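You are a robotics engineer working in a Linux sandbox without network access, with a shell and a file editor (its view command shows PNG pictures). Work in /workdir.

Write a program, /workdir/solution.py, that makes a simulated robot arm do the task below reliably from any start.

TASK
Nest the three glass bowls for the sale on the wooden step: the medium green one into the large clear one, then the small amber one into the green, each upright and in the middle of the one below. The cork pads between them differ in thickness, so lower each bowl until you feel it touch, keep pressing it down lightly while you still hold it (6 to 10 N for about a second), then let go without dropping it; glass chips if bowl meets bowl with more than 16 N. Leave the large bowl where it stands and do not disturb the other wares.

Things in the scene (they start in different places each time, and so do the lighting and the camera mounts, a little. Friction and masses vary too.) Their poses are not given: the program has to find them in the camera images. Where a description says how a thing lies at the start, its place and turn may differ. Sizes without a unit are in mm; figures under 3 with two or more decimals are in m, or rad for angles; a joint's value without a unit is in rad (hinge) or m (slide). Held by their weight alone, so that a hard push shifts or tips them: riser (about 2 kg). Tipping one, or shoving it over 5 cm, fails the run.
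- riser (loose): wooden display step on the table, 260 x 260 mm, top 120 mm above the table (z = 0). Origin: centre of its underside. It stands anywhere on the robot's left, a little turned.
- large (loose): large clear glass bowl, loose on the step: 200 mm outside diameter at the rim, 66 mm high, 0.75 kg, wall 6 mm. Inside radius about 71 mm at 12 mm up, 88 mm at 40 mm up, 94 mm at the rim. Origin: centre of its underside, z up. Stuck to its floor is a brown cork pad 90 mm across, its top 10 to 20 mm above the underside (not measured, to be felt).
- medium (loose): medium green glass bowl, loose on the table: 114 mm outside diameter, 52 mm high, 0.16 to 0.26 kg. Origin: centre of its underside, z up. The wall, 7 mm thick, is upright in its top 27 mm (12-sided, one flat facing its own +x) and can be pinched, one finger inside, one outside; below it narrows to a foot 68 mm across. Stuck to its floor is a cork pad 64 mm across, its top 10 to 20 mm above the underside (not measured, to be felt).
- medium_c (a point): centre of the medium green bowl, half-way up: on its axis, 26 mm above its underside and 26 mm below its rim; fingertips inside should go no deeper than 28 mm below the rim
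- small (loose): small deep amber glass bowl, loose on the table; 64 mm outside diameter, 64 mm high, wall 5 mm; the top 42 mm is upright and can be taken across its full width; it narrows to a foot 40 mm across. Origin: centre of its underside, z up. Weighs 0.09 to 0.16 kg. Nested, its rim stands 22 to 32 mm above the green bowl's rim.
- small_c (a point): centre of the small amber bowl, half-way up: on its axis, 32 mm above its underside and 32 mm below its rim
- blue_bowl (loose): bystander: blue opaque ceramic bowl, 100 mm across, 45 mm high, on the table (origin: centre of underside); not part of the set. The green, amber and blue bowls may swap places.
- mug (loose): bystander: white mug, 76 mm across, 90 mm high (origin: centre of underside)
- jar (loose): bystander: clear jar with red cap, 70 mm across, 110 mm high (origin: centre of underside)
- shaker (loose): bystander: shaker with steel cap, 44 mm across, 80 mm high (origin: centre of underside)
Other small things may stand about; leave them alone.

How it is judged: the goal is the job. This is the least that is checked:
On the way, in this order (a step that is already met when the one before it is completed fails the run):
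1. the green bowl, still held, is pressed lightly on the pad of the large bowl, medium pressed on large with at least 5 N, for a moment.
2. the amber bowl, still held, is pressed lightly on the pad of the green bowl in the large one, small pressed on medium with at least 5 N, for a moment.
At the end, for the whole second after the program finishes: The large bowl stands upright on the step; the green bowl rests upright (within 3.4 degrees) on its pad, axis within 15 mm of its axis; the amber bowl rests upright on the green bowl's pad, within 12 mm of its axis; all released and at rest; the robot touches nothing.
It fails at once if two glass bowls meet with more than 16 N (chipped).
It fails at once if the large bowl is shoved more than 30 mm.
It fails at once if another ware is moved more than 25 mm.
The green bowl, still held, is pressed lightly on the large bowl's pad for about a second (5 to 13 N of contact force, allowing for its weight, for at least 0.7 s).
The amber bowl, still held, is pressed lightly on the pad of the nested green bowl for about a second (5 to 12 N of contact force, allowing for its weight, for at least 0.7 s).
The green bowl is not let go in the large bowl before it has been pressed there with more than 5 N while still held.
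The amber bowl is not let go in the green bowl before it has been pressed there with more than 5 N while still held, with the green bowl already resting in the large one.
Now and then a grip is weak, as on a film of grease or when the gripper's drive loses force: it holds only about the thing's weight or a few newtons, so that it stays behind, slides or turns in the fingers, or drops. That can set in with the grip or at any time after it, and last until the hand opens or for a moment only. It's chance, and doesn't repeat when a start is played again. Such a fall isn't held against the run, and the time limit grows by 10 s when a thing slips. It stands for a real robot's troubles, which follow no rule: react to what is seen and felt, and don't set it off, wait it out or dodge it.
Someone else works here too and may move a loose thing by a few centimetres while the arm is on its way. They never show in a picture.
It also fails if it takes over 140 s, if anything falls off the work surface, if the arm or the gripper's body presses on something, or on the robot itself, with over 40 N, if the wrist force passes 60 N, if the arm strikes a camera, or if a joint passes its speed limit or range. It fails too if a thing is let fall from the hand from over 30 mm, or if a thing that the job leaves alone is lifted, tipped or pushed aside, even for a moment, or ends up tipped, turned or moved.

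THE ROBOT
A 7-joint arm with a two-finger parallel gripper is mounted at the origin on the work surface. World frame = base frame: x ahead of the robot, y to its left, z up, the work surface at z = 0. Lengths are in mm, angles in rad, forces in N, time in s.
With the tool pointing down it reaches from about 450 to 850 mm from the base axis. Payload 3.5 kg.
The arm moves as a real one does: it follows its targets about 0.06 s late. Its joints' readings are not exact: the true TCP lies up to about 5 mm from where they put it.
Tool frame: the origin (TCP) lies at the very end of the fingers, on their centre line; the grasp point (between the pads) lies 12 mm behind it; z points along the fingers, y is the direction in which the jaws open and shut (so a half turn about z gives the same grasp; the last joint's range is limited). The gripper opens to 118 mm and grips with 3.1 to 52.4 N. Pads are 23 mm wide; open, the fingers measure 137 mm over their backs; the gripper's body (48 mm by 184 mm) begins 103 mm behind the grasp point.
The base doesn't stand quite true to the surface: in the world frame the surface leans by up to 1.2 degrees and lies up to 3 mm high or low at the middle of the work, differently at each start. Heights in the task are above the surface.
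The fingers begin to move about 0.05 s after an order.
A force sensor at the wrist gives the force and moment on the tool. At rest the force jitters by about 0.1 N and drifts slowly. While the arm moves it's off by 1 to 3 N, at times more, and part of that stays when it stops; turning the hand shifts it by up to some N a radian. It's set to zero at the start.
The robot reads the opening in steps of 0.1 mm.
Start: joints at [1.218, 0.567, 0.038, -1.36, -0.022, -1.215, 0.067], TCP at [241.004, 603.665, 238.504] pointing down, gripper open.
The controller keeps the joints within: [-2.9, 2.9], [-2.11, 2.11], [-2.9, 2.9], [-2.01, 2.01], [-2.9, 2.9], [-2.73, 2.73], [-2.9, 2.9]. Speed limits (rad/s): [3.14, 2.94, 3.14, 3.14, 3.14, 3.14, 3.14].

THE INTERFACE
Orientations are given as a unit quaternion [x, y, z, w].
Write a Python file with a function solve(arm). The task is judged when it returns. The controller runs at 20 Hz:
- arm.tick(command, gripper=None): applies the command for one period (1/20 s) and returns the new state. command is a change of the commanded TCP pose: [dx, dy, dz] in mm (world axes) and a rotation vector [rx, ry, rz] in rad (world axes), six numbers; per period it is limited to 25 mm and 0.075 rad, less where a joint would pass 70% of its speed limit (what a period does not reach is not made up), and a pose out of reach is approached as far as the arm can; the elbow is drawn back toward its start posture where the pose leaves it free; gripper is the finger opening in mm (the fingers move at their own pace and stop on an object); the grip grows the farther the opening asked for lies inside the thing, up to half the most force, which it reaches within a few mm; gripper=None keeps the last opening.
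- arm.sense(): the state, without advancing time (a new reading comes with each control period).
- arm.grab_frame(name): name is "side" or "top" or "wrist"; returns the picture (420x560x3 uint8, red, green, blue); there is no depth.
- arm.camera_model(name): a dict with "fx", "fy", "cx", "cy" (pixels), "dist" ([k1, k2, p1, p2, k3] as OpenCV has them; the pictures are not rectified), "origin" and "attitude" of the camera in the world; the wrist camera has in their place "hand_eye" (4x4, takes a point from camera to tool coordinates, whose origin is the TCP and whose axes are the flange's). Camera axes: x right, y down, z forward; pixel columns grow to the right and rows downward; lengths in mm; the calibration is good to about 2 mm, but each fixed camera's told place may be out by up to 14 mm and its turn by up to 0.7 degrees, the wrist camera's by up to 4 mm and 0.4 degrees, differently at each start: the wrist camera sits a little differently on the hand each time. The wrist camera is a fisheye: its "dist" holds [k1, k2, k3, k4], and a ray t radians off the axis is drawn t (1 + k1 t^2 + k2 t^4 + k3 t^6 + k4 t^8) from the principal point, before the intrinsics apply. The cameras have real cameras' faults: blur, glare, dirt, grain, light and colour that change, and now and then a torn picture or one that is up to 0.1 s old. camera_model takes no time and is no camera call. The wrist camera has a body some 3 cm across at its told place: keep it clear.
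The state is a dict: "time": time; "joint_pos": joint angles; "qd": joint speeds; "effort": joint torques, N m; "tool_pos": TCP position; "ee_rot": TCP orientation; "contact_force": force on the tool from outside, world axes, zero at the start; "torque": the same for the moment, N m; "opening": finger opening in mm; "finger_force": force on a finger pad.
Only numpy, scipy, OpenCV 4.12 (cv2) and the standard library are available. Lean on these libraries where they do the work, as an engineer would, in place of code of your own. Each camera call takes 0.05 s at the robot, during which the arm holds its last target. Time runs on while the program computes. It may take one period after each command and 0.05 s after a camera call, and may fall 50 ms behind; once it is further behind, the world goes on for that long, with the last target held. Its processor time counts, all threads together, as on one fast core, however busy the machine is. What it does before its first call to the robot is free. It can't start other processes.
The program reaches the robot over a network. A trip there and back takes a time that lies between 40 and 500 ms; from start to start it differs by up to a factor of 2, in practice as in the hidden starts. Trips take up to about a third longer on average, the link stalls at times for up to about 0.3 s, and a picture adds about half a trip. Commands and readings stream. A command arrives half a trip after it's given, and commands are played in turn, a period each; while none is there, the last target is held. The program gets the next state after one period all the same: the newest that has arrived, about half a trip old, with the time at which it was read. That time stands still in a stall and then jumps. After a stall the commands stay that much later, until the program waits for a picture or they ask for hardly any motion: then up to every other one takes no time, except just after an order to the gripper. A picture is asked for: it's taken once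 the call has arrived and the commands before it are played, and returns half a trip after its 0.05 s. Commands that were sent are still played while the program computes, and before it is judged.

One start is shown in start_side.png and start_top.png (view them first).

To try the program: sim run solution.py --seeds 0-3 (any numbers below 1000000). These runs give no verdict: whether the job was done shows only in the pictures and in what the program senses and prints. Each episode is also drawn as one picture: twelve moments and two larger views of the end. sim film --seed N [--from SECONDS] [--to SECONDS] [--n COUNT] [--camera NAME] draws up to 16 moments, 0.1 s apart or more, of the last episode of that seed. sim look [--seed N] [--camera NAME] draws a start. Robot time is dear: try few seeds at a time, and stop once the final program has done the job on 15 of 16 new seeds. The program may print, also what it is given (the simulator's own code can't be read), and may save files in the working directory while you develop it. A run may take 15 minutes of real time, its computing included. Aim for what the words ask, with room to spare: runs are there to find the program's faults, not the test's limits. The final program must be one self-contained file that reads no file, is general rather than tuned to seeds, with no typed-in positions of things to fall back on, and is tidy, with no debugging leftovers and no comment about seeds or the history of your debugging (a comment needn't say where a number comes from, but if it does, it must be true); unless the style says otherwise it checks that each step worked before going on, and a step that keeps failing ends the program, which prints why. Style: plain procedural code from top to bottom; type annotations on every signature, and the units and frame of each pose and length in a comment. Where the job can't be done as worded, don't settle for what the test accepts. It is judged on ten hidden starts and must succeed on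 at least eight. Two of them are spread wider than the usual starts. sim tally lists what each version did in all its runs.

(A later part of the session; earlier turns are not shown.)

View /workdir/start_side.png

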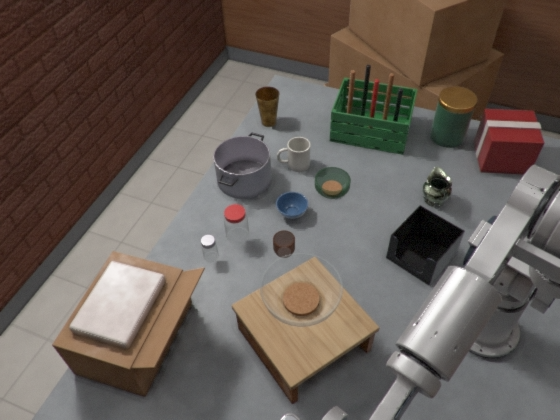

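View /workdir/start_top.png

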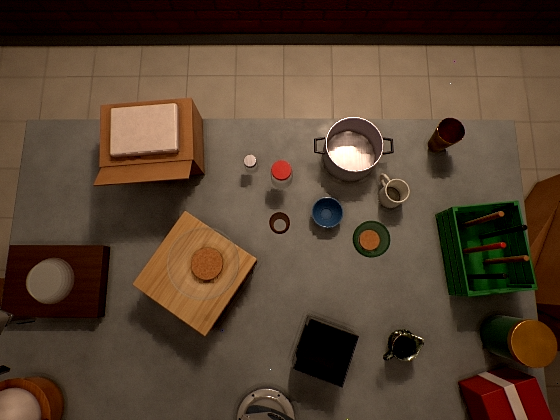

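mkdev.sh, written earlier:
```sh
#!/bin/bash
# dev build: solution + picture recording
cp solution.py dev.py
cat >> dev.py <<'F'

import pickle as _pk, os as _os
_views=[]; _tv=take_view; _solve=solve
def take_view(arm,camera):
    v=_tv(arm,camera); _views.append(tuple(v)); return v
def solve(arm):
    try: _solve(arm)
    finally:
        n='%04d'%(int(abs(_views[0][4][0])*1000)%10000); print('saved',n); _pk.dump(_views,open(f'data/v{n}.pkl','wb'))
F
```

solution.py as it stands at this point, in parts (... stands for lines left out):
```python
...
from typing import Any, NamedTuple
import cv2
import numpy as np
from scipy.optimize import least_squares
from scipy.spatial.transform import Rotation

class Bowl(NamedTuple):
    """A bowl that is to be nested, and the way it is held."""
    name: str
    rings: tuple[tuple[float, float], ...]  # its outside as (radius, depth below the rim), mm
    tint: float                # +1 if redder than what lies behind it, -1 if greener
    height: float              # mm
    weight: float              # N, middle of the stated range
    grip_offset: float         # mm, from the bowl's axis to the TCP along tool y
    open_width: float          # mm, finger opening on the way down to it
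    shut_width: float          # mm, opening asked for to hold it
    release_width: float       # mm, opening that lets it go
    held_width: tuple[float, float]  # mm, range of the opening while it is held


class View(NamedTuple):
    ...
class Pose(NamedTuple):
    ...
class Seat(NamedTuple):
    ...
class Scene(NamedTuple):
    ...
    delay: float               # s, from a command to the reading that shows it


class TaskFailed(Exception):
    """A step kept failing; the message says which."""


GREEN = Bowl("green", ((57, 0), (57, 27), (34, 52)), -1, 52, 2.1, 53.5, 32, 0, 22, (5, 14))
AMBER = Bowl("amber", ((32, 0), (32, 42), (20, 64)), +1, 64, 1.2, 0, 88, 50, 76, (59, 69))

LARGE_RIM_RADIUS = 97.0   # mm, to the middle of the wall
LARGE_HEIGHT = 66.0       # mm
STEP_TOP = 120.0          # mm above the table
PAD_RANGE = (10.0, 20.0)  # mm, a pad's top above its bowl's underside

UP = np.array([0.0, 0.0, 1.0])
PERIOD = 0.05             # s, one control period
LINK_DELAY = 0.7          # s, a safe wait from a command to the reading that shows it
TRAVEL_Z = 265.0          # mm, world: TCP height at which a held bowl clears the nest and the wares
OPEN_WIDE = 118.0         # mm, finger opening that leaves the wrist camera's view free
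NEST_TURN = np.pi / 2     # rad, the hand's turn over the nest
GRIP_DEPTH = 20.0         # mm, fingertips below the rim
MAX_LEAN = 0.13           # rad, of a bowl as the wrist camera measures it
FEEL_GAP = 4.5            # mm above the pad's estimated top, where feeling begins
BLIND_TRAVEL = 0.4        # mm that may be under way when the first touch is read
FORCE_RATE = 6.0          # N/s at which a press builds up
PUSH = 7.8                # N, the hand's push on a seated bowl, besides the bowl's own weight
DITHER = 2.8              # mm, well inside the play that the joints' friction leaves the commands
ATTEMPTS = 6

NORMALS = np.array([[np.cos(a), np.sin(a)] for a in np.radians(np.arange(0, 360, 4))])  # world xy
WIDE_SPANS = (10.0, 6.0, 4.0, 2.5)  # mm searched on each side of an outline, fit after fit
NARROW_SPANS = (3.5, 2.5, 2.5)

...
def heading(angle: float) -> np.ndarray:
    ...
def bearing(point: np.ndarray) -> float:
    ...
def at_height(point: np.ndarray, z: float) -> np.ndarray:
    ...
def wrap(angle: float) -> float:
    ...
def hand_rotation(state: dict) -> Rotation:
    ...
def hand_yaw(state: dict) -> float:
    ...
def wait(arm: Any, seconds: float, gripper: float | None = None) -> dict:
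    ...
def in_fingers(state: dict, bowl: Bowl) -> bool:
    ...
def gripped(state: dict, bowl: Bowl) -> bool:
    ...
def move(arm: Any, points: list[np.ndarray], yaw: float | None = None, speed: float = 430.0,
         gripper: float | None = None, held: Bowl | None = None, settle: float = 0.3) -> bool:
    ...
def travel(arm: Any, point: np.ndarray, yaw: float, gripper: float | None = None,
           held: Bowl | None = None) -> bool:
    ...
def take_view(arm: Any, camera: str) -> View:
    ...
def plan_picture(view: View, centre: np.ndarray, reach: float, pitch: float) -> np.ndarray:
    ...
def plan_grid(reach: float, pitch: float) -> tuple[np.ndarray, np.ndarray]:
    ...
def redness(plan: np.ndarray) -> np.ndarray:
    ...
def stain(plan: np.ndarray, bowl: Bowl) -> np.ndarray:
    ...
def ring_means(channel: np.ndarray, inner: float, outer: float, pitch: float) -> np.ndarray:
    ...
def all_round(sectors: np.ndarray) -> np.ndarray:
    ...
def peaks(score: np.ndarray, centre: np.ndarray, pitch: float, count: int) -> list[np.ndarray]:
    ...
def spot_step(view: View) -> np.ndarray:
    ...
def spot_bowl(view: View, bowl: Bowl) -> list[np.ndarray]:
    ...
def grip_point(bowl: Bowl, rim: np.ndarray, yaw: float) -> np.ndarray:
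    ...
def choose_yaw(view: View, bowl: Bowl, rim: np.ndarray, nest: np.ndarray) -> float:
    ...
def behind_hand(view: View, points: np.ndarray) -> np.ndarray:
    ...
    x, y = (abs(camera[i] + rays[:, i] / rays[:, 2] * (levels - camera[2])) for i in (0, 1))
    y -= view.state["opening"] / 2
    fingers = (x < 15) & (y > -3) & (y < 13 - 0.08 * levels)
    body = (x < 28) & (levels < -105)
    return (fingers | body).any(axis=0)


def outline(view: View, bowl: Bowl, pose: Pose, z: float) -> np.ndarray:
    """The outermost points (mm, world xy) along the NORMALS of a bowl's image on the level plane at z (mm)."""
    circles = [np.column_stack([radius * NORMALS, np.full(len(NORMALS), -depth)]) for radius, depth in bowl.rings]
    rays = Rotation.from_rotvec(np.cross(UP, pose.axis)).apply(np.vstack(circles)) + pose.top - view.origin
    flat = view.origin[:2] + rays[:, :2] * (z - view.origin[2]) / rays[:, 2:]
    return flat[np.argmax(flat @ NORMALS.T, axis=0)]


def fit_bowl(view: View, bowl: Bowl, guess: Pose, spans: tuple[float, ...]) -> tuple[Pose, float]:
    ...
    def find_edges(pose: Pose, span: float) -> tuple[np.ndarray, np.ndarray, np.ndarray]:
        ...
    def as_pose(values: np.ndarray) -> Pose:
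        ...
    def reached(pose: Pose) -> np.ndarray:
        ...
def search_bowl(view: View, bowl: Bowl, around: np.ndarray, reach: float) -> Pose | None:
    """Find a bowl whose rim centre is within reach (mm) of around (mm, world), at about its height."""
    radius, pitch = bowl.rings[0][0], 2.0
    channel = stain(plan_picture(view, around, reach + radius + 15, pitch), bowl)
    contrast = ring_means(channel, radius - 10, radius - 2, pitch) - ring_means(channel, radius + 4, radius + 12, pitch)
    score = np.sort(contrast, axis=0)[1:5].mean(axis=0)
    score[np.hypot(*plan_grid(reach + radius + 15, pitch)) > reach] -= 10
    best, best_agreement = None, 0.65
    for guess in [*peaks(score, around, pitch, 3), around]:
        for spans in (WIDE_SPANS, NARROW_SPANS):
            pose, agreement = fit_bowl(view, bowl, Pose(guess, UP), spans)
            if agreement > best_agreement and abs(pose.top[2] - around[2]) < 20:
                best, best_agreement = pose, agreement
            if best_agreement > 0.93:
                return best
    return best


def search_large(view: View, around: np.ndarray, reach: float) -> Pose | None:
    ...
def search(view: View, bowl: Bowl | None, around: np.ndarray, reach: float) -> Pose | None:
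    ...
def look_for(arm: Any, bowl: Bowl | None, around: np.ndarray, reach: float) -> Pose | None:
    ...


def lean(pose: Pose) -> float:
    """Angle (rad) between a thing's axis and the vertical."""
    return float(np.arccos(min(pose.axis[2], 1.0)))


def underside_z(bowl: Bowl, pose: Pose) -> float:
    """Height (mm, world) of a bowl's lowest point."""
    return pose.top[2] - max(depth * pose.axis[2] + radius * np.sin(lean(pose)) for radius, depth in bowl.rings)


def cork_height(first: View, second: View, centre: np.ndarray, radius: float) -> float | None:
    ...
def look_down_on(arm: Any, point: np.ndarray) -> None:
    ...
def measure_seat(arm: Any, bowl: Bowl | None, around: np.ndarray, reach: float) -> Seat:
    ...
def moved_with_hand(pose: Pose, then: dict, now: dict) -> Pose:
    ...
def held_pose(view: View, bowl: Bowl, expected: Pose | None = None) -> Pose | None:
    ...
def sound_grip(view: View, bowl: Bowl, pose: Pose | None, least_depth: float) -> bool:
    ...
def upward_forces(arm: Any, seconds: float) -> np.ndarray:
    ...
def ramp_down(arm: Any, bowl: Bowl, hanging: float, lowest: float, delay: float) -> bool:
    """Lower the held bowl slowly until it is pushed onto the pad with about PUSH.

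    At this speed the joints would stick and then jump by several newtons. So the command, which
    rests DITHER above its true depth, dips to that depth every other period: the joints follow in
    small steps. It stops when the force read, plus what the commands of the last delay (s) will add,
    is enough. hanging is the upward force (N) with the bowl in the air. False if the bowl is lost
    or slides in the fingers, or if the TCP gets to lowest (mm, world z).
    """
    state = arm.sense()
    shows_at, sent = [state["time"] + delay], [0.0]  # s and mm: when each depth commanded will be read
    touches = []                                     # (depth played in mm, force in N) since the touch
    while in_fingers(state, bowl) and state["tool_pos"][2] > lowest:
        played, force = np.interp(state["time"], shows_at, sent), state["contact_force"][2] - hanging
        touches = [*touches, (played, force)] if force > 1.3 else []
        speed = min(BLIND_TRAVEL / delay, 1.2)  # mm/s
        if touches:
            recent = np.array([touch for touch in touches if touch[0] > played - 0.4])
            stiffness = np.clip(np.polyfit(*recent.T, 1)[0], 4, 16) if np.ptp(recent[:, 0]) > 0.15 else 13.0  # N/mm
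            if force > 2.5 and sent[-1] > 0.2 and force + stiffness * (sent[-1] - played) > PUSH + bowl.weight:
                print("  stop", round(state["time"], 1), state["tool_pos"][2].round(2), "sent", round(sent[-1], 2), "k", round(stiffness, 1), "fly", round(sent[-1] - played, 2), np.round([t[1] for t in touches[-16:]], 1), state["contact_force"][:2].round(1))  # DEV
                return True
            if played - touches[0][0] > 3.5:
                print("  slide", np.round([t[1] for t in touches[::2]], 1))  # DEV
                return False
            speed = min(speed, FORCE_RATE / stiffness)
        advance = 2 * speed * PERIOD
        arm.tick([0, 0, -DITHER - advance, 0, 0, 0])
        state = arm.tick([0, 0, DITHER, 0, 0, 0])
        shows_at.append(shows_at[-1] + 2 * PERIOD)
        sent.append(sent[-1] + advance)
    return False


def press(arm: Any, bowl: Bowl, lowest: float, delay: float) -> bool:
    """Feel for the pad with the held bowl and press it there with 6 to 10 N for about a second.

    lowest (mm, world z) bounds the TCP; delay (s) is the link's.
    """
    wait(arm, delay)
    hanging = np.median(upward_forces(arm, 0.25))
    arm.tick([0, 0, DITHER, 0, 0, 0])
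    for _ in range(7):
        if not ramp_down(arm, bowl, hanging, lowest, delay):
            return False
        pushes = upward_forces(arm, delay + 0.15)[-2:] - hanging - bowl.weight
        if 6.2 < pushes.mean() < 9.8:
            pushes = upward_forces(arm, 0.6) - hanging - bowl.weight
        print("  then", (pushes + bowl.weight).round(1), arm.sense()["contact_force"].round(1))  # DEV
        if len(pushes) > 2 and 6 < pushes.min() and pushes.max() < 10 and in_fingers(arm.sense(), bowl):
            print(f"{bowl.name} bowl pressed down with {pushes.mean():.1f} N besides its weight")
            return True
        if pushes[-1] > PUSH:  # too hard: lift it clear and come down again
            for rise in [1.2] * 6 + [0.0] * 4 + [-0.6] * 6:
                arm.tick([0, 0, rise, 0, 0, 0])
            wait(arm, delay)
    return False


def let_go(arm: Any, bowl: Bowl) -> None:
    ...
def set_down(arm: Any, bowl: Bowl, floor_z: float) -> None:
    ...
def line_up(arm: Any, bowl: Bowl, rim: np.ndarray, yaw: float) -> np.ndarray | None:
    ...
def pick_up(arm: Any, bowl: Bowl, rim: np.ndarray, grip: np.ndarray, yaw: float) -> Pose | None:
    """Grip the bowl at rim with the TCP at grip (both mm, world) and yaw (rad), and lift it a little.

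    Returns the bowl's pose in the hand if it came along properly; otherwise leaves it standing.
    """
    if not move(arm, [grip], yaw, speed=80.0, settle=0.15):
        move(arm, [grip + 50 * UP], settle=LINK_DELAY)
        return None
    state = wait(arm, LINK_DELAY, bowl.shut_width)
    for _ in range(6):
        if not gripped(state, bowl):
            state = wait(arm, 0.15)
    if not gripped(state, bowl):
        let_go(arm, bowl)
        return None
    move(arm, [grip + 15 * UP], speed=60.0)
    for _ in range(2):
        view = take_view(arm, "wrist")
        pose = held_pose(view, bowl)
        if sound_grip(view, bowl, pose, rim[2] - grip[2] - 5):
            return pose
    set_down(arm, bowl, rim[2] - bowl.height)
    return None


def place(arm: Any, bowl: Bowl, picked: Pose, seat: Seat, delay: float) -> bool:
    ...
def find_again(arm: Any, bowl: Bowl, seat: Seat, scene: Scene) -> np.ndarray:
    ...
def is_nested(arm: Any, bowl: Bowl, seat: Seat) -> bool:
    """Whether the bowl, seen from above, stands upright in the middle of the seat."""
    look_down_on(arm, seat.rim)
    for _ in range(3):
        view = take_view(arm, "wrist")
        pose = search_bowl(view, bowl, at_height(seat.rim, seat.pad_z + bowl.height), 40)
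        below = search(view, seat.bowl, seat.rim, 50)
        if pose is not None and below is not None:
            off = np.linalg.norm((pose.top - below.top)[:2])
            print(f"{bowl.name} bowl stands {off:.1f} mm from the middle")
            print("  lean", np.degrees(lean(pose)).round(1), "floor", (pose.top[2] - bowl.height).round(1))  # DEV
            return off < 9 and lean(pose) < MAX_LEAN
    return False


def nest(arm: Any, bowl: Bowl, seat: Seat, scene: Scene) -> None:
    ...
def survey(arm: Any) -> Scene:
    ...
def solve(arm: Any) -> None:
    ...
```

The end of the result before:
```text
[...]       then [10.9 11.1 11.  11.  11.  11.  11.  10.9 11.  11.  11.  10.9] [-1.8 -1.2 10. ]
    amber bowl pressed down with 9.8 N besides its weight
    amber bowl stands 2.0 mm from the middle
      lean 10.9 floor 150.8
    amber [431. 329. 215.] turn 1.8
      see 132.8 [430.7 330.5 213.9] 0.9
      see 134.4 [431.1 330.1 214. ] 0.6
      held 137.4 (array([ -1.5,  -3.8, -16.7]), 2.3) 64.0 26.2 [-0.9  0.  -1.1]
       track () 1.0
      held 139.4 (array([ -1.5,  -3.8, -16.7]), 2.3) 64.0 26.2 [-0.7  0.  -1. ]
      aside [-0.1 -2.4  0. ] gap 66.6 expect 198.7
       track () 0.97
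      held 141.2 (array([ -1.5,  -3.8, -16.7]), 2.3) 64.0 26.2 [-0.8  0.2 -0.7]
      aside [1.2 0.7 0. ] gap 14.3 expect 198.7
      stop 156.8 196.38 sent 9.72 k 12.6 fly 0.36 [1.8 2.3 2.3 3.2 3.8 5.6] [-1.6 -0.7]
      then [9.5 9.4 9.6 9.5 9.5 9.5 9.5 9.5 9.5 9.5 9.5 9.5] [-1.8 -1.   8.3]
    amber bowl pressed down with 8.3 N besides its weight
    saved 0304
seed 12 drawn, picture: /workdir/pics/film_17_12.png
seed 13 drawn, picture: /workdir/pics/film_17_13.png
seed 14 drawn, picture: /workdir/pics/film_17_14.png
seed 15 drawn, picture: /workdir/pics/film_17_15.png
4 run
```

```bash
cd /workdir; python3 - <<'E'
s=open('solution.py').read()
def rep(a,b,new):
    global s
    i=s.index(a); j=s.index(b,i); s=s[:i]+new+s[j:]
s=s.replace('''    best, best_agreement = None, 0.65
''','''    best, best_merit = None, 0.0
''').replace('''            if agreement > best_agreement and abs(pose.top[2] - around[2]) < 20:
                best, best_agreement = pose, agreement
            if best_agreement > 0.93:
''','''            merit = agreement - lean(pose)  # of two poses that fit, the more upright is likelier
            if agreement > 0.65 and merit > best_merit and abs(pose.top[2] - around[2]) < 20:
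                best, best_merit = pose, merit
            if best_merit > 0.9:
''')
i=s.index('def lean('); j=s.index('def underside_z'); ln=s[i:j]; s=s[:i]+s[j:]; s=s.replace('def outline(',ln+'def outline(')
s=s.replace('''    """Whether the bowl, seen from above, stands upright in the middle of the seat."""
    look_down_on(arm, seat.rim)
''','''    """Whether the bowl just let go stands upright in the middle of the seat."""
''')
open('solution.py','w').write(s)
s=open('mkdev.sh').read()
s=s.replace("    try: _solve(arm)","""    log=[]
    class A:
        def __getattr__(self,n): return getattr(arm,n)
        def tick(self,c,g=None):
            s=arm.tick(c,g); log.append((s['time'],c[2],s['tool_pos'][2],*s['contact_force'],s['opening'],s['finger_force'],*s['tool_pos'][:2],*s['joint_pos'])); return s
    try: _solve(A())""").replace("print('saved',n);","L=np.array(log); m=np.linalg.norm(L[:,3:6],axis=1); print('saved',n,'peak read',m.max().round(1),L[m.argmax(),[0,3,4,5]].round(1)); np.save(f'data/l{n}.npy',L);")
open('mkdev.sh','w').write(s)
E
./mkdev.sh; sim run dev.py --seeds 13 | grep -v -e see -e track -e held; python3 - <<'E'
import numpy as np
np.set_printoptions(linewidth=250,suppress=True)
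L=np.load('data/l9084.npy'); F=L[:,5]; 
for k in np.nonzero((F[1:]>3)&(F[:-1]<=3))[0]:
    print('--')
    for r in L[k-4:k+22]: print(r[:6].round(2),(r[8:10]-L[k,8:10]).round(2),((r[10:]-L[k,10:])*1e3).round(2))
E
```

```text
  peaks (forces smoothed over 0.04 s; joint_speed as a share of its limit): {'wrist_N': 16.89, 'joint_speed': 0.31}; upsets: ['medium was moved 32 mm at 10.4 s']
  printed:
    delay 0.3811333333333333 [0.4083 0.5917 0.4417]
      cork 0.98 0.1
    seat [524.2 142.6 184.9] 0.0 thinnest 128.9 stereo 137.45845078658857
    green [ 665. -193.   52.] turn -0.5
      aside [1.2 1.4 0. ] gap 95.7 expect 170.3
      aside [0.9 0.1 0. ] gap 15.1 expect 169.8
      stop 33.5 170.18 sent 6.93 k 4.0 fly 0.44 [1.7 2.1 3.3 3.4 3.8 4.7 5.2 5.3 6.3 6.6 7.3 7.9 7.8 8.2 8.1 8.3] [ 1.1 -0.8]
      then [8.5 8.4 8.5 8.5 8.6 8.7 8.6 8.6 8.6 8.8 8.6 8.7 8.7] [ 1.5 -0.5  6.5]
    green bowl pressed down with 6.5 N besides its weight
    green bowl stands 2.8 mm from the middle
      lean 0.7 floor 137.4
      cork 0.98 0.31
    seat [527.9 143.3 188.1] 0.023 thinnest 146.1 stereo 152.25967377054099
    amber [ 461. -427.   64.] turn 2.3
      aside [ 1.2 -0.8  0. ] gap 68.5 expect 197.2
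      aside [ 0. -1.  0.] gap 14.5 expect 197.2
      stop 63.7 197.61 sent 7.14 k 13.0 fly 0.43 [5.] [ 0.3 -0.4]
      then [9.  8.6 8.6 8.6 8.6 8.6 7.7 7.6 7.6 7.6 7.6 7.6] [0.4 0.7 6.4]
    amber bowl pressed down with 6.9 N besides its weight
    amber bowl stands 2.3 mm from the middle
      lean 0.7 floor 153.4
    the bowls are nested
    saved 9084 peak read 17.6 [48.2 -0.4  1.5 17.6]
1 run
--
[16.4   0.   32.27  1.82  0.95  0.04] [ 0.28 -0.14] [ 2.63 -0.   -4.52  1.28  4.48 -0.4  -3.45]
[16.49  0.   31.96  1.87  1.12  0.01] [ 0.13 -0.12] [ 1.39  0.01 -2.42  0.68  2.25 -0.21 -1.72]
[16.54  0.   31.77  1.78  1.04 -0.01] [ 0.06 -0.07] [ 0.65  0.01 -1.14  0.32  1.03 -0.09 -0.77]
[16.54  0.   31.77  1.78  1.04 -0.01] [ 0.06 -0.07] [ 0.65  0.01 -1.14  0.32  1.03 -0.09 -0.77]
[16.59  0.   31.61  1.99  0.79  0.01] [0. 0.] [0. 0. 0. 0. 0. 0. 0.]
[16.69  0.   31.33  2.13  0.58  3.14] [ 0.09 -0.09] [-1.17 -0.02  2.04 -0.59 -2.28  0.93  1.95]
[16.74  0.   31.29  1.16  1.42  4.84] [ 0.1  -0.18] [-1.88 -0.08  3.09 -0.64 -3.44  0.85  2.46]
[16.79  0.   31.38  2.19  1.02 -0.53] [ 0.24 -0.17] [-2.56 -0.37  4.26 -0.7  -4.42  0.9   3.43]
[16.83  0.   31.38  2.03  0.95 -1.01] [ 0.08 -0.06] [-3.14 -0.76  5.29 -1.32 -5.36  0.92  4.19]
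[16.87  0.69 31.41  2.19  1.14 -2.04] [-0.07  0.04] [-3.59 -1.12  6.1  -1.84 -6.08  0.9   4.76]
[16.92  1.81 31.53  2.3   0.81 -1.99] [-0.2   0.14] [-4.26 -1.7   7.25 -2.48 -7.09  0.9   5.6 ]
[16.98  2.56 31.89  2.25  0.71 -2.24] [-0.12  0.11] [-5.11 -2.56  8.67 -2.88 -8.51  0.9   6.71]
[17.03  2.93 32.2   2.3   1.18 -2.57] [0.01 0.04] [-5.73 -3.21  9.68 -3.03 -9.57  0.91  7.52]
[17.08  2.93 32.43  1.83  1.19 -2.17] [ 0.1  -0.01] [ -6.24  -3.7   10.51  -3.16 -10.41   0.9    8.19]
[17.12  2.56 32.65  1.97  0.73 -2.41] [ 0.18 -0.05] [ -6.84  -4.22  11.49  -3.36 -11.41   0.9    8.97]
[17.17  1.81 32.78  2.04  0.89 -2.22] [ 0.22 -0.06] [ -7.32  -4.59  12.31  -3.55 -12.24   0.9    9.61]
[17.22  0.69 32.96  2.03  0.92 -2.2 ] [ 0.18 -0.02] [ -7.94  -5.15  13.31  -3.99 -13.08   0.91  10.19]
[17.27  0.   33.6   1.57  1.59 -2.86] [0.19 0.  ] [ -8.62  -6.55  14.3   -4.66 -13.78   0.88  10.76]
[17.32  0.   35.24  2.16  0.95 -2.68] [ 0.83 -0.3 ] [ -9.17  -9.15  15.17  -4.68 -14.82   0.89  11.58]
[17.38  0.   38.6   2.92  0.91 -3.18] [ 1.28 -0.54] [ -9.76 -14.38  16.17  -4.65 -16.37  -1.73  12.8 ]
[17.42  0.   41.04  1.66  0.82 -1.95] [ 0.36 -0.17] [-10.09 -18.21  16.76  -4.66 -17.28  -7.54  13.51]
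[17.48  0.   43.93  1.62  0.57 -1.71] [-0.61  0.23] [-10.49 -22.71  17.48  -4.66 -18.34 -14.01  14.4 ]
[17.54  0.   46.98  1.69  0.37 -1.99] [-1.4   0.56] [-11.05 -27.51  18.49  -4.66 -19.72 -20.17  15.49]
[18.06  1.09 49.42  1.82  0.7  -2.11] [ 0.76 -0.12] [-14.86 -29.86  24.89  -0.21 -25.6  -24.61  20.16]
[18.06  3.15 49.42  1.82  0.7  -2.11] [ 0.76 -0.12] [-14.86 -29.86  24.89  -0.21 -25.6  -24.61  20.16]
[18.19  5.02 49.51  1.83  0.69 -2.31] [ 0.88 -0.16] [-14.86 -29.86  24.89   0.07 -25.6  -24.75  20.15]
--
[ 32.5   -2.9  171.     1.27  -0.36   1.77] [-0.09 -0.08] [-0.87 -0.38  1.41 -0.17 -1.16 -0.58  0.78]
[ 32.54   2.8  170.95   0.56  -0.26   2.54] [-0.04 -0.07] [-0.66 -0.27  1.18 -0.17 -1.16 -0.34  0.77]
[ 32.59  -2.9  170.92   1.06  -0.23   2.74] [-0.04 -0.05] [-0.43 -0.21  0.91 -0.16 -1.01 -0.26  0.44]
[ 32.67   2.8  170.84   1.37  -0.73   2.98] [-0.02 -0.06] [-0.14 -0.03  0.22 -0.15 -0.32  0.05  0.03]
[ 32.72  -2.89 170.87   0.46  -0.96   2.34] [0. 0.] [0. 0. 0. 0. 0. 0. 0.]
[ 32.77   2.8  170.75   1.69  -0.64   3.11] [ 0.   -0.04] [ 0.22  0.24 -0.33  0.04  0.07  0.07 -0.26]
[ 32.83  -2.9  170.78   1.37  -0.61   3.6 ] [-0.01 -0.06] [ 0.47  0.23 -0.64  0.06  0.07  0.05 -0.43]
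[ 32.88   2.8  170.72   1.26  -0.27   4.12] [-0.04 -0.08] [ 0.69  0.37 -0.88  0.07  0.09  0.03 -0.52]
[ 32.92  -2.88 170.7    1.93  -0.67   4.43] [-0.05 -0.05] [ 0.85  0.41 -1.07  0.07  0.26  0.06 -0.69]
[ 32.98   2.8  170.59   1.5   -0.95   4.45] [-0.   -0.03] [ 1.02  0.6  -1.48  0.07  0.73  0.44 -0.95]
[ 33.03  -2.9  170.6    1.76  -0.72   5.15] [-0.01 -0.06] [ 1.19  0.62 -1.86  0.09  1.01  0.46 -0.95]
[ 33.08   2.8  170.51   1.15  -0.47   5.13] [-0.07 -0.08] [ 1.37  0.77 -2.11  0.08  1.18  0.42 -0.95]
[ 33.13  -2.9  170.49   1.59  -0.61   5.39] [-0.09 -0.05] [ 1.55  0.83 -2.32  0.1   1.32  0.45 -1.4 ]
[ 33.18   2.8  170.43   1.58  -0.41   5.66] [-0.06 -0.08] [ 1.73  0.95 -2.59  0.09  1.36  0.61 -1.43]
[ 33.19  -2.9  170.43   1.76  -0.34   5.55] [-0.06 -0.08] [ 1.75  0.95 -2.62  0.1   1.36  0.61 -1.43]
[ 33.24   2.8  170.36   1.28  -0.52   5.59] [-0.   -0.07] [ 1.95  1.09 -2.84  0.09  1.37  0.89 -1.44]
[ 33.33  -2.9  170.31   1.43  -0.44   6.09] [ 0.   -0.09] [ 2.27  1.22 -3.23  0.11  1.38  0.98 -1.73]
[ 33.38   2.8  170.24   1.74  -1.01   5.99] [-0.07 -0.04] [ 2.42  1.33 -3.53  0.11  1.95  0.96 -2.  ]
[ 33.43  -2.9  170.25   1.07  -0.91   6.02] [-0.06 -0.02] [ 2.56  1.39 -3.8   0.21  2.26  0.94 -2.2 ]
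[ 33.48   2.8  170.22   0.78  -0.73   5.92] [-0.06 -0.07] [ 2.7   1.49 -4.08  0.27  2.32  0.93 -2.24]
[ 33.49  -2.9  170.23   0.48  -0.67   5.61] [-0.04 -0.06] [ 2.73  1.5  -4.1   0.33  2.33  0.91 -2.24]
[ 33.54   2.8  170.18   1.11  -0.79   6.07] [-0.03 -0.04] [ 2.92  1.64 -4.26  0.38  2.31  0.95 -2.25]
[ 33.63   0.   170.14   0.84  -0.62   6.03] [-0.01 -0.08] [ 3.2   1.74 -4.64  0.38  2.33  1.08 -2.23]
[ 33.67   0.   170.07   1.87  -0.89   6.32] [ 0.02 -0.  ] [ 3.31  1.86 -4.86  0.39  2.76  1.31 -2.75]
[ 33.72   0.   170.06   2.03  -0.7    6.33] [ 0.01 -0.05] [ 3.38  1.89 -5.08  0.39  2.89  1.34 -2.81]
[ 33.77   0.   169.97   1.97  -0.68   6.69] [ 0.07 -0.04] [ 3.53  2.05 -5.35  0.39  3.12  1.64 -2.95]
--
[47.41  0.   43.07  0.05 -0.29 -0.03] [ 0.26 -0.18] [ 1.3   0.02 -2.09  0.87  2.13 -0.11 -1.47]
[47.46  0.   43.04  0.12 -0.26  0.08] [ 0.31 -0.2 ] [ 0.98  0.02 -1.53  0.86  1.61 -0.1  -1.05]
[47.5   0.   43.02  0.01 -0.2   0.12] [ 0.34 -0.22] [ 0.7   0.01 -1.09  0.86  1.19 -0.1  -0.7 ]
[47.55  0.   42.97  0.5  -0.72  0.25] [ 0.36 -0.24] [ 0.38  0.01 -0.56  0.82  0.68 -0.08 -0.3 ]
[47.61  0.   42.73  0.14 -0.77  1.86] [0. 0.] [0. 0. 0. 0. 0. 0. 0.]
[47.66  0.   42.7   0.15  0.13  5.01] [-0.   -0.03] [-0.27 -0.06  0.43 -0.13 -0.49  0.14  0.59]
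[47.69  0.   42.7  -0.1   0.31  6.17] [ 0.01 -0.06] [-0.45 -0.06  0.71 -0.12 -0.83  0.12  0.86]
[47.74  0.   42.69 -0.02  0.61  7.46] [ 0.03 -0.11] [-0.72 -0.08  1.14 -0.11 -1.33  0.12  1.24]
[47.81  0.   42.68 -0.3   0.57  9.11] [ 0.06 -0.18] [-1.08 -0.1   1.71 -0.09 -2.    0.1   1.74]
[47.86  0.61 42.67 -0.22  0.76 10.4 ] [ 0.08 -0.23] [-1.35 -0.11  2.13 -0.08 -2.49  0.1   2.11]
[47.91  1.61 42.67 -0.28  0.9  11.6 ] [ 0.1  -0.27] [-1.61 -0.13  2.54 -0.07 -2.98  0.09  2.47]
[47.96  2.28 42.66 -0.22  1.14 12.79] [ 0.12 -0.32] [-1.87 -0.15  2.95 -0.05 -3.45  0.08  2.82]
[48.01  2.61 42.65 -0.29  1.12 14.19] [ 0.14 -0.37] [-2.12 -0.16  3.34 -0.05 -3.92  0.07  3.16]
[48.06  2.61 42.65 -0.35  1.14 15.12] [ 0.16 -0.42] [-2.37 -0.18  3.73 -0.03 -4.38  0.07  3.5 ]
[48.09  2.28 42.64 -0.31  1.2  16.03] [ 0.17 -0.44] [-2.51 -0.18  3.96 -0.02 -4.64  0.06  3.67]
[48.14  1.61 42.64 -0.19  1.4  16.48] [ 0.18 -0.47] [-2.65 -0.19  4.17 -0.02 -4.9   0.06  3.87]
[48.19  0.61 42.63 -0.36  1.53 17.57] [ 0.19 -0.51] [-2.92 -0.21  4.56 -0.01 -5.27  0.05  4.13]
[48.24  0.   42.72 -0.04 -0.53  1.31] [ 0.23 -0.54] [-3.47 -0.51  5.25 -0.19 -5.61  0.16  4.38]
[48.29  0.   43.28  0.48 -0.52 -1.49] [ 0.61 -0.54] [-3.89 -1.52  6.05 -0.2  -5.59  0.18  4.77]
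[48.34  0.   44.84  0.6  -0.5  -1.98] [0.36 0.04] [-4.12 -4.1   6.67 -0.2  -5.59 -3.44  5.21]
[48.4   0.   47.91 -0.42 -0.39 -1.48] [-0.66  1.02] [ -4.26  -9.01   7.06  -0.21  -6.24 -11.13   5.75]
[48.45  0.   50.96 -0.12 -0.83 -1.14] [-1.33  1.39] [ -4.38 -13.85   7.23  -0.2   -7.23 -16.79   6.2 ]
[48.48  0.   52.85  0.06 -0.94 -1.08] [-1.61  1.61] [ -4.46 -16.88   7.34  -0.19  -7.53 -19.96   6.47]
[48.53  0.   55.08  0.15 -0.33 -1.02] [-1.87  1.84] [ -4.6  -20.45   7.59  -0.19  -7.92 -23.48   6.86]
[49.09  1.05 57.76  0.21 -0.15 -1.26] [0.15 0.23] [ -6.49 -22.77  10.66   4.73 -10.58 -27.07   9.1 ]
[49.15  3.03 57.8   0.24 -0.25 -1.32] [0.19 0.19] [ -6.49 -22.77  10.65   4.85 -10.58 -27.13   9.1 ]
--
[ 63.41   2.8  197.98   0.17  -0.25  -0.97] [ 0.21 -0.01] [-0.29 -0.26  0.37  0.52 -0.4  -0.45 -0.  ]
[ 63.42  -2.9  197.85   0.1   -0.5   -2.08] [0.13 0.04] [-0.27 -0.11  0.33  0.38 -0.12 -0.33  0.  ]
[ 63.46   2.8  197.93   0.5   -0.66  -0.79] [0.16 0.09] [-0.21 -0.22  0.28  0.45 -0.01 -0.32 -0.  ]
[ 63.51  -2.9  197.77   0.36  -0.68  -1.1 ] [0.07 0.05] [-0.11 -0.09  0.16  0.16 -0.   -0.08 -0.  ]
[ 63.58   2.8  197.67   0.1   -0.46  -0.23] [0. 0.] [0. 0. 0. 0. 0. 0. 0.]
[ 63.62  -2.9  197.6    0.1   -0.54   5.25] [-0.01 -0.02] [ 0.07  0.07 -0.09 -0.13 -0.02  0.2   0.  ]
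[ 63.67   2.8  197.61   0.33  -0.35   3.75] [-0.02 -0.03] [ 0.17  0.05 -0.21 -0.14 -0.01  0.21 -0.04]
[ 63.73   0.   197.6    0.51  -0.07   4.64] [-0.01 -0.03] [ 0.3   0.09 -0.35 -0.11 -0.01  0.22 -0.45]
[ 63.78   0.   197.6    0.55   0.03   4.29] [-0.02 -0.04] [ 0.38  0.1  -0.43 -0.12 -0.    0.22 -0.45]
[ 63.82   0.   197.57  -0.25  -0.06   8.33] [ 0.01 -0.05] [ 0.43  0.14 -0.53 -0.18 -0.02  0.42 -0.45]
[ 63.83   0.   197.58  -0.13   0.05   7.19] [ 0.01 -0.06] [ 0.47  0.12 -0.58 -0.18 -0.01  0.43 -0.45]
[ 63.88   0.   197.58   0.02   0.22   7.18] [ 0.01 -0.08] [ 0.54  0.13 -0.69 -0.18 -0.    0.44 -0.45]
[ 63.98   0.   197.57   0.08   0.31   7.6 ] [ 0.   -0.08] [ 0.71  0.16 -0.86 -0.17 -0.01  0.45 -0.45]
[ 64.06   0.   197.56  -0.43   0.27   9.06] [ 0.03 -0.1 ] [ 0.84  0.21 -1.04 -0.17 -0.    0.54 -0.45]
[ 64.11   0.   197.56  -0.51   0.2    8.86] [ 0.02 -0.1 ] [ 0.89  0.21 -1.09 -0.17 -0.    0.55 -0.45]
[ 64.16   0.   197.57  -0.24   0.32   8.45] [ 0.02 -0.1 ] [ 1.    0.21 -1.2  -0.17  0.    0.56 -0.45]
[ 64.21   0.   197.57  -0.2    0.43   8.16] [ 0.01 -0.1 ] [ 1.09  0.22 -1.29 -0.17  0.    0.57 -0.45]
[ 64.21   0.   197.57  -0.2    0.43   8.16] [ 0.01 -0.1 ] [ 1.09  0.22 -1.29 -0.17  0.    0.57 -0.45]
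[ 64.25   0.   197.57  -0.14   0.52   7.92] [ 0.01 -0.1 ] [ 1.15  0.22 -1.34 -0.17  0.    0.57 -0.45]
[ 64.3    0.   197.57   0.06   0.54   7.76] [ 0.01 -0.1 ] [ 1.21  0.22 -1.41 -0.17 -0.    0.57 -0.45]
[ 64.37   0.   197.58  -0.     0.58   7.39] [ 0.  -0.1] [ 1.29  0.22 -1.49 -0.17  0.01  0.58 -0.82]
[ 64.37   0.   197.58  -0.     0.58   7.39] [ 0.  -0.1] [ 1.29  0.22 -1.49 -0.17  0.01  0.58 -0.82]
[ 64.37   0.   197.58  -0.     0.58   7.39] [ 0.  -0.1] [ 1.29  0.22 -1.49 -0.17  0.01  0.58 -0.82]
[ 64.37   0.   197.58  -0.     0.58   7.39] [ 0.  -0.1] [ 1.29  0.22 -1.49 -0.17  0.01  0.58 -0.82]
[ 64.37   0.   197.58  -0.     0.58   7.39] [ 0.  -0.1] [ 1.29  0.22 -1.49 -0.17  0.01  0.58 -0.82]
[ 64.65   0.   197.58   0.4    0.63   6.45] [-0.01 -0.1 ] [ 1.55  0.24 -1.76 -0.18  0.02  0.61 -0.81]
```

```bash
cd /workdir; python3 - <<'E'
s=open('solution.py').read()
s=s.replace('''    state = wait(arm, LINK_DELAY, bowl.shut_width)
''','''    arm.tick([0, 0, 2.0, 0, 0, 0])  # the arm still lags its command and would creep on down with the bowl
    state = wait(arm, LINK_DELAY, bowl.shut_width)
''').replace("speed=80.0, settle=0.15","speed=80.0, settle=0.25")
s=s.replace('''    weight: float              # N, middle of the stated range
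''','''    weight: float              # N, middle of the stated range
    aim: float                 # N of contact force aimed at, for a push of about 8 N besides its weight
''').replace("52, 2.1, 53.5","52, 2.1, 10.3, 53.5").replace("64, 1.2, 0,","64, 1.2, 8.6, 0,")
s=s.replace("> PUSH + bowl.weight:","> bowl.aim:").replace("until it is pushed onto the pad with about PUSH.","until it meets the pad with the force aimed at.").replace("pushes[-1] > PUSH","pushes[-1] > 8")
s=s.replace("PUSH = 7.8                # N, the hand's push on a seated bowl, besides the bowl's own weight\n","")
s=s.replace("6.2 < pushes.mean() < 9.8","6.1 < pushes.mean() < 9.8")
open('solution.py','w').write(s)
E
./mkdev.sh; sim run dev.py --seeds 16-21 > out.txt; grep -v -e track -e cork -e '  see' out.txt | sed 's/array//'
```

```text
seed 16: ran (110.62 s, 1.54 s of it while the program computed)
  peaks (forces smoothed over 0.04 s; joint_speed as a share of its limit): {'wrist_N': 17.37, 'joint_speed': 0.28}; upsets: ['medium was moved 20 mm at 9.4 s']
  printed:
    delay 0.4088666666666667 [0.4333 0.5417 0.4833]
    seat [488.4 234.6 183.5] 0.0 thinnest 127.5 stereo 136.55414363825707
    green [ 473. -163.   52.] turn 1.4
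      held 15.7 (([ -2. , -53.9, -17.5]), 1.4) 6.9 26.2 [-0.2 -0.3 -2.5]
      held 19.6 (([ -2. , -53.9, -17.5]), 1.5) 6.9 26.2 [ 1.   0.5 -2.4]
      aside [-0.7  0.9  0. ] gap 92.3 expect 171.9
      held 21.3 (([ -2. , -53.9, -17.5]), 1.3) 6.9 26.2 [ 0.8  0.2 -2.3]
      aside [2.7 1.  0. ] gap 15.4 expect 171.7
      slide [1.5 2.1 2.6 3.3 3.8 4.  4.5 5.5 5.7 6.6 6.  5.8 5.7 6.  5.3 5.6 6.1 6.1
     6.1 5.8]
    green bowl slipped or could not be seated
    green [ 497. -151.   56.] turn 1.36
      held 50.6 (([  0.6, -53.9, -19.6]), 1.3) 7.0 23.2 [-0.   0.1 -2.3]
      held 54.5 (([  0.6, -53.9, -19.6]), 1.5) 7.0 23.2 [ 0.8  0.5 -2.3]
      aside [0.2 0.9 0. ] gap 94.3 expect 169.8
      held 56.3 (([  0.6, -53.9, -19.6]), 1.3) 7.0 23.2 [ 0.7  0.6 -2.6]
      aside [1.8 1.  0. ] gap 15.4 expect 169.6
      stop 65.7 169.54 sent 7.53 k 7.8 fly 0.4 [2.  2.3 2.9 2.5 3.4 3.4 3.5 4.2 4.1 4.2 4.7 5.  5.1 5.9 7.  7.6] [1.8 1.3]
      then [10.5 10.4 10.5 10.5 10.5 10.5 10.5 10.5 10.6 10.5 10.5 10.6] [2.  1.5 8.2]
    green bowl pressed down with 8.4 N besides its weight
    green bowl stands 3.1 mm from the middle
      lean 0.9 floor 137.7
    seat [491.7 236.9 189. ] 0.023 thinnest 147.0 stereo 154.39294875972723
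    amber [ 656. -163.   64.] turn 0.2
      held 81.9 (([ -1.1,  -0.7, -17.9]), 1.0) 62.2 26.2 [-1.5  1.1 -1.2]
      held 86.3 (([ -1.1,  -0.7, -17.9]), 1.0) 62.2 26.2 [ 0.8  0.8 -1.3]
      aside [0.5 1.1 0. ] gap 64.2 expect 200.8
      held 88.0 (([ -1.1,  -0.7, -17.9]), 1.0) 62.2 26.2 [ 0.5  0.3 -0.7]
      aside [1.3 0.5 0. ] gap 15.2 expect 200.8
      stop 98.3 199.46 sent 8.21 k 16.0 fly 0.33 [2.1 3.4 5.3] [-0.3 -0.1]
      then [8.9 8.9 8.6 8.5 8.2 8.  7.8 7.7 7.8 7.5 7.4 7.2 7.1] [1.8 0.9 6.2]
      stop 100.1 199.34 sent 0.23 k 13.0 fly 0.18 [ 7.1  6.8  6.6  6.3 14.7 13.2] [-0.7  0.2]
      then [17.5 17.3] [-1.2  0.4 16.4]
      stop 105.2 199.45 sent 3.13 k 12.1 fly 0.3 [2.  1.7 2.9 5.7] [0.1 0.8]
      then [7.9 7.9 7.9 7.9 7.9 7.9 8.1 8.  8.  8.  8.  8.  7.9] [-0.8  0.4  7. ]
    amber bowl pressed down with 6.8 N besides its weight
    amber bowl stands 3.0 mm from the middle
      lean 1.4 floor 153.8
    the bowls are nested
    saved 7138 peak read 18.1 [100.4  -1.6   0.2  18. ]
seed 17: ran (77.09 s, 1.22 s of it while the program computed)
  peaks (forces smoothed over 0.04 s; joint_speed as a share of its limit): {'wrist_N': 8.36, 'joint_speed': 0.29}
  printed:
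    delay 0.5588666666666666 [0.7083 0.725  0.6917]
    seat [523.8 141.2 187.5] 0.0 thinnest 131.5 stereo 139.4321757181018
    green [ 350. -223.   52.] turn 1.6
      held 17.4 (([  0.3, -54.1, -17.9]), 1.3) 8.9 25.0 [ 0.2  0.1 -2.5]
      held 21.6 (([  0.3, -54.1, -17.9]), 1.1) 8.9 25.0 [-0.2 -0.2 -2.3]
      aside [-1.  -2.5  0. ] gap 90.1 expect 174.1
      held 23.4 (([  0.3, -54.1, -17.9]), 1.2) 8.9 25.0 [-0.4 -0.2 -2.2]
      aside [0.2 2.6 0. ] gap 15.3 expect 174.2
      stop 35.0 174.4 sent 6.92 k 10.0 fly 0.37 [1.6 2.1 2.6 2.9 4.2 4.6 4.6 5.  5.5 6.3 8. ] [0.7 0.5]
      then [9.8 9.9 9.8 9.8 9.7 9.7 9.8 9.8 9.8 9.8 9.8 9.8 9.8] [0.5 0.5 7.8]
    green bowl pressed down with 7.7 N besides its weight
    green bowl stands 1.1 mm from the middle
      lean 1.2 floor 140.4
    seat [523.6 141.4 191.4] 0.008 thinnest 149.4 stereo 152.2183576016538
    amber [ 491. -127.   64.] turn 0.4
      held 52.4 (([ -1.1,  -0.4, -18.9]), 1.0) 63.0 26.2 [ 0.7 -0.1 -1.2]
      held 56.5 (([ -1.1,  -0.4, -18.9]), 0.8) 63.0 26.2 [-0.   0.3 -1.6]
      aside [ 0.1 -0.4  0. ] gap 68.0 expect 197.5
      held 58.2 (([ -1.1,  -0.4, -18.9]), 1.2) 63.0 26.2 [-0.3  0.1 -1.1]
      aside [1.9 0.3 0. ] gap 14.0 expect 197.7
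      stop 71.5 196.49 sent 8.01 k 14.7 fly 0.29 [2.7 3.3 3.9 5.9] [-1.3 -1.4]
      then [9.3 9.3 9.2 9.1 9.2 9.3 9.2 9.2 9.2 9.1 9.2 9.2] [-1.5 -1.8  8.2]
    amber bowl pressed down with 8.0 N besides its weight
    amber bowl stands 1.5 mm from the middle
      lean 0.7 floor 151.2
    the bowls are nested
    saved 4839 peak read 8.6 [72.3 -1.5 -1.8  8.3]
seed 18: ran (113.94 s, 3.85 s of it while the program computed)
  peaks (forces smoothed over 0.04 s; joint_speed as a share of its limit): {'wrist_N': 22.02, 'joint_speed': 0.28}; upsets: ['medium was moved 35 mm at 10.9 s']
  printed:
    delay 0.42 [0.5    0.5584 0.4916]
    seat [409.9 139.2 180.7] 0.0 thinnest 124.7 stereo 138.05566518914992
    green [ 380. -253.   52.] turn 1.9
      held 16.3 (([  0.5, -52.3, -20. ]), 2.0) 7.0 24.6 [ 0.2 -0.1 -2.6]
      held 20.2 (([  0.5, -52.3, -20. ]), 1.9) 7.0 24.6 [ 0.2 -0.8 -2.6]
      aside [-2.1 -0.1  0. ] gap 97.1 expect 167.7
      held 22.0 (([  0.5, -52.3, -20. ]), 1.9) 7.0 24.6 [ 0.1 -0.6 -2.5]
      aside [0.8 0.4 0. ] gap 14.9 expect 167.6
      stop 25.5 172.06 sent 1.09 k 6.4 fly 0.42 [3.9 3.4 3.8 4.4 5.2 6.5 6.2 4.8 5.8 5.6 6.  6.1 6.4 6.8 6.9 8.2] [2.5 0.5]
      then [7.7 7.9] [ 2.5  0.4 13.7]
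      stop 26.7 171.87 sent 0.23 k 13.0 fly 0.2 [7.9 7.9 8.  8.  8.1 8.4] [1.3 0.2]
      then [9.  9.  9.1 9.1 9.1 9.1 9.  9.1 9.1 9.1 9.2 9.2 9.2] [ 2.7  0.5 15.1]
    green bowl pressed down with 7.0 N besides its weight
    green bowl stands 2.7 mm from the middle
      lean 0.4 floor 139.2
    seat [406.2 138.7 190. ] 0.017 thinnest 148.0 stereo 152.99625406231928
    amber [ 398. -385.   64.] turn 1.6
      held 42.6 (([  1.8,   1.1, -20.1]), 0.6) 64.1 26.2 [ 0.2  0.1 -1.3]
      held 47.1 (([  1.8,   1.1, -20.1]), 0.7) 64.1 26.2 [ 0.3 -0.8 -1. ]
      aside [2.  1.8 0. ] gap 66.9 expect 197.2
      held 48.7 (([  1.8,   1.1, -20.1]), 0.6) 64.1 26.2 [ 0.  -0.8 -1.2]
      aside [-0.9 -0.9  0. ] gap 16.0 expect 197.1
      stop 58.5 196.59 sent 7.52 k 16.0 fly 0.31 [1.5 3.6 5. ] [-0.6  0. ]
      then [3.5 3.6] [-1.3 -0.9  2.4]
      stop 60.1 196.51 sent 0.71 k 13.0 fly 0.32 [2.1 7.8] [-1.2 -0.4]
      then [13.9 13.8] [-3.3 -0.4 12.6]
      stop 65.4 196.6 sent 3.19 k 13.0 fly 0.35 [1.5 4.3] [-0.6 -0.2]
      then [8.9 8.9 8.9 8.9 8.9 9.  8.8 8.9 8.9 8.9 8.9 8.8] [-2.6 -0.3  7.6]
    amber bowl pressed down with 7.7 N besides its weight
    amber bowl stands 1.2 mm from the middle
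      lean 10.3 floor 153.7
    amber [407. 138. 218.] turn 1.6
      held 78.5 (([  1. ,   0.3, -17.1]), 2.6) 64.2 26.2 [-0.1 -0.9 -1.2]
      held 80.5 (([  1. ,   0.3, -17.1]), 2.3) 64.2 26.2 [ 0.  -0.8 -1. ]
      aside [-4.4 -1.   0. ] gap 64.1 expect 200.6
      held 81.9 (([ -1.6,   1. , -15.4]), 3.5) 64.2 26.2 [-0.1 -0.7 -1. ]
      aside [5.8 0.3 0. ] gap 13.1 expect 202.7
      held 83.6 (([  1.4,   0.2, -17.3]), 3.2) 64.2 26.2 [-0.3 -0.8 -1.2]
      aside [-4.6  1.6  0. ] gap 18.6 expect 200.7
      stop 95.5 197.77 sent 9.04 k 16.0 fly 0.29 [3.2 4.  6.3] [-1.  -1.3]
      then [1.7 1.7] [-0.2 -1.3  0.6]
      stop 97.2 197.73 sent 0.85 k 13.0 fly 0.34 [ 3.2 11.4] [-1.3 -0.2]
      then [16.3 16.4] [-1.9 -0.1 15.3]
      stop 101.6 197.76 sent 2.48 k 13.0 fly 0.42 [4.5] [-0.8 -0.7]
      then [5.2 5.2] [-1.5 -0.8  4.2]
      stop 103.2 197.77 sent 0.85 k 13.0 fly 0.41 [3.5] [-0.7 -0.5]
      then [13.9 13.9] [-0.5 -0.  12.9]
      stop 108.4 197.74 sent 3.14 k 13.0 fly 0.38 [4.6] [-0.1 -1.2]
      then [9.6 9.6 9.7 9.6 9.6 9.6 9.6 9.6 9.6 9.7 9.7 9.6] [-0.8 -0.4  8.5]
    amber bowl pressed down with 8.4 N besides its weight
    amber bowl stands 3.0 mm from the middle
      lean 0.3 floor 151.8
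    the bowls are nested
    saved 3423 peak read 24.9 [97.6 -2.8  0.4 24.7]
seed 19: ran (68.69 s, 1.06 s of it while the program computed)
  peaks (forces smoothed over 0.04 s; joint_speed as a share of its limit): {'wrist_N': 9.25, 'joint_speed': 0.27}
  printed:
    delay 0.4255333333333333 [0.5083 0.4167 0.5416]
    seat [495.5 158.6 181.5] 0.0 thinnest 125.5 stereo 129.69307156224488
    green [ 377. -247.   52.] turn 1.6
      held 16.2 (([ -0.5, -55.7, -18.8]), 0.9) 8.9 24.8 [-0.   0.2 -2.9]
      held 20.4 (([ -0.5, -55.7, -18.8]), 0.9) 8.9 24.8 [-0.2  0.6 -2.3]
      aside [-1.3 -0.3  0. ] gap 101.7 expect 163.4
      held 22.2 (([ -0.5, -55.7, -18.8]), 0.9) 8.9 24.8 [ 0.  -0.  -2.9]
      aside [2.  0.1 0. ] gap 15.6 expect 163.3
      stop 31.0 163.8 sent 6.45 k 11.6 fly 0.33 [2.2 1.6 1.6 2.5 3.9 4.1 5.1 5.1 7.1] [0.4 0.7]
      then [9.  8.9 9.  9.  8.9 8.8 8.9 8.8 8.7 8.7 8.7 8.7] [1.  0.9 6. ]
    green bowl pressed down with 6.7 N besides its weight
    green bowl stands 0.6 mm from the middle
      lean 0.7 floor 130.4
    seat [496.6 159.4 181.3] 0.003 thinnest 139.3 stereo 141.97640203970542
    amber [ 554. -187.   64.] turn 0.3
      held 47.2 (([ -0.2,  -1.8, -19.1]), 1.1) 63.6 26.2 [ 0.1 -0.3 -1.5]
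      held 51.5 (([ -0.2,  -1.8, -19.1]), 1.2) 63.6 26.2 [-0.2  0.1 -1.5]
      aside [2.6 1.4 0. ] gap 76.8 expect 187.3
      held 53.2 (([ -0.2,  -1.8, -19.1]), 1.0) 63.6 26.2 [-0.2  0.1 -1.2]
      aside [-0.2 -0.2  0. ] gap 15.5 expect 187.2
      stop 63.4 186.79 sent 7.82 k 11.9 fly 0.23 [1.4 2.6 3.6 4.8 6.1] [1.3 1. ]
      then [9.9 9.6 9.5 9.3 9.1 9.  9.4 9.4 9.4 9.  9.  8.8] [2.  1.4 7.5]
    amber bowl pressed down with 8.1 N besides its weight
    amber bowl stands 2.0 mm from the middle
      lean 0.6 floor 141.1
    the bowls are nested
    saved 1749 peak read 9.1 [63.8  0.3  0.8  9.1]
seed 20: ran (86.59 s, 1.57 s of it while the program computed)
  peaks (forces smoothed over 0.04 s; joint_speed as a share of its limit): {'wrist_N': 9.12, 'joint_speed': 0.3}; upsets: ['medium was moved 26 mm at 11.9 s']
  printed:
    delay 0.6033333333333333 [0.775  0.7584 0.875 ]
    seat [548.1 106.4 181.2] 0.0 thinnest 125.2 stereo 133.05294579865415
    green [ 470. -433.   52.] turn 2.2
      held 19.5 (([  2.3, -53.1, -18.6]), 1.0) 7.2 24.9 [-0.4  0.1 -2.3]
      held 24.4 (([  2.3, -53.1, -18.6]), 0.9) 7.2 24.9 [-0.6 -0.4 -2.7]
      aside [0.3 1.7 0. ] gap 96.9 expect 166.9
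      held 26.4 (([  2.3, -53.1, -18.6]), 1.0) 7.2 24.9 [-0.9 -0.7 -2.2]
      aside [0.7 0.7 0. ] gap 15.5 expect 167.0
      stop 42.5 164.91 sent 9.37 k 10.3 fly 0.41 [1.8 2.4 2.6 2.6 4.1 4.1 4.8 5.3 6.  6.8] [-0.4  0.3]
      then [11.  10.9 10.9 10.8 10.9 10.9 10.8 10.8 10.9 10.9 10.9 10.9] [0.7 0.4 8.6]
    green bowl pressed down with 8.8 N besides its weight
    green bowl stands 1.3 mm from the middle
      lean 1.2 floor 131.6
    seat [549.1 108.5 182.3] 0.028 thinnest 140.3 stereo 143.8944005379928
    amber [ 527. -235.   64.] turn -0.3
      held 61.7 (([  0.7,   0.5, -19.6]), 2.3) 62.5 26.2 [ 2.3 -2.4 -1.5]
      held 67.1 (([  0.7,   0.5, -19.6]), 2.2) 62.5 26.2 [-1.2 -0.5 -1. ]
      aside [2.2 3.3 0. ] gap 75.2 expect 189.0
      held 68.9 (([  0.7,   0.5, -19.6]), 2.2) 62.5 26.2 [-1.4 -0.1 -1.3]
      aside [0.2 0.5 0. ] gap 15.6 expect 189.0
      stop 80.5 189.63 sent 6.13 k 16.0 fly 0.35 [1.6 2.7 5.5] [-1.8 -0.7]
      then [9.9 9.8 9.5 9.3 9.2 9.  9.  8.8 8.8 8.8 8.7 8.7 8.5 8.4] [-1.7  0.6  6.9]
    amber bowl pressed down with 7.8 N besides its weight
    amber bowl stands 3.1 mm from the middle
      lean 2.4 floor 143.3
    the bowls are nested
    saved 5093 peak read 9.4 [81.1 -2.9  0.3  9. ]
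seed 21: ran (77.38 s, 1.38 s of it while the program computed)
  peaks (forces smoothed over 0.04 s; joint_speed as a share of its limit): {'wrist_N': 10.54, 'joint_speed': 0.27}
  printed:
    delay 0.45886666666666664 [0.6    0.5084 0.5583]
    seat [465.6 151.7 185.2] 0.0 thinnest 129.2 stereo 132.77323915430912
    green [ 407. -457.   52.] turn 2.3
      held 16.8 (([  3.2, -53. , -18.1]), 0.7) 7.6 26.9 [-0.3  0.1 -2.1]
      held 21.7 (([  3.2, -53. , -18.1]), 0.7) 7.6 26.9 [-0.5  0.3 -2.2]
      aside [-0.1  0.9  0. ] gap 97.7 expect 167.0
      held 23.6 (([  3.2, -53. , -18.1]), 0.7) 7.6 26.9 [-0.3  0.2 -2.2]
      aside [-0.   0.2  0. ] gap 15.2 expect 167.0
      stop 34.2 166.33 sent 7.63 k 9.8 fly 0.42 [2.7 2.8 2.6 3.4 3.1 2.8 2.9 3.2 3.  2.7 4.1 3.5 5.1 5.9 5.8 7. ] [1.7 1.1]
      then [9.7 9.6 9.7 9.7 9.7 9.6 9.7 9.7 9.6 9.6 9.7 9.6] [0.7 0.8 7.5]
    green bowl pressed down with 7.6 N besides its weight
    green bowl stands 1.1 mm from the middle
      lean 1.2 floor 132.5
    seat [466.7 154.  184.1] 0.03 thinnest 142.1 stereo 149.39344947408927
    amber [ 644. -115.   64.] turn 0.9
      held 50.2 (([ -0.8,   0.2, -18.6]), 1.2) 62.2 26.2 [ 0.  -0.1 -1.3]
      held 53.9 (([ -0.8,   0.2, -18.6]), 1.1) 62.2 26.2 [-0.4  0.1 -1.2]
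      aside [0.7 0.7 0. ] gap 68.4 expect 195.2
      held 55.5 (([ -0.8,   0.2, -18.6]), 1.1) 62.2 26.2 [-0.2  0.1 -1.1]
      aside [-0. -0.  0.] gap 15.7 expect 195.2
      stop 65.8 194.93 sent 7.11 k 13.5 fly 0.24 [1.8 2.8 4.2 5.4] [-0.8  0.3]
      then [11.7 11.4] [-2.2  0.5 10.2]
      stop 71.9 194.9 sent 3.62 k 9.3 fly 0.39 [1.7 2.1 2.1 2.6 2.1 2.8 3.4 3.9 4.9 5.9] [-0.6  0.9]
      then [10.  10.  10.  10.  10.  10.  10.   9.9 10.1  9.8 10.   9.9] [-1.6  0.5  8.8]
    amber bowl pressed down with 8.8 N besides its weight
    amber bowl stands 1.1 mm from the middle
      lean 1.6 floor 148.5
    the bowls are nested
    saved 9116 peak read 10.8 [66.4 -2.4  0.3 10.5]
seed 16 drawn, picture: /workdir/pics/film_24_16.png
seed 17 drawn, picture: /workdir/pics/film_24_17.png
seed 18 drawn, picture: /workdir/pics/film_24_18.png
seed 19 drawn, picture: /workdir/pics/film_24_19.png
seed 20 drawn, picture: /workdir/pics/film_24_20.png
seed 21 drawn, picture: /workdir/pics/film_24_21.png
6 run
```

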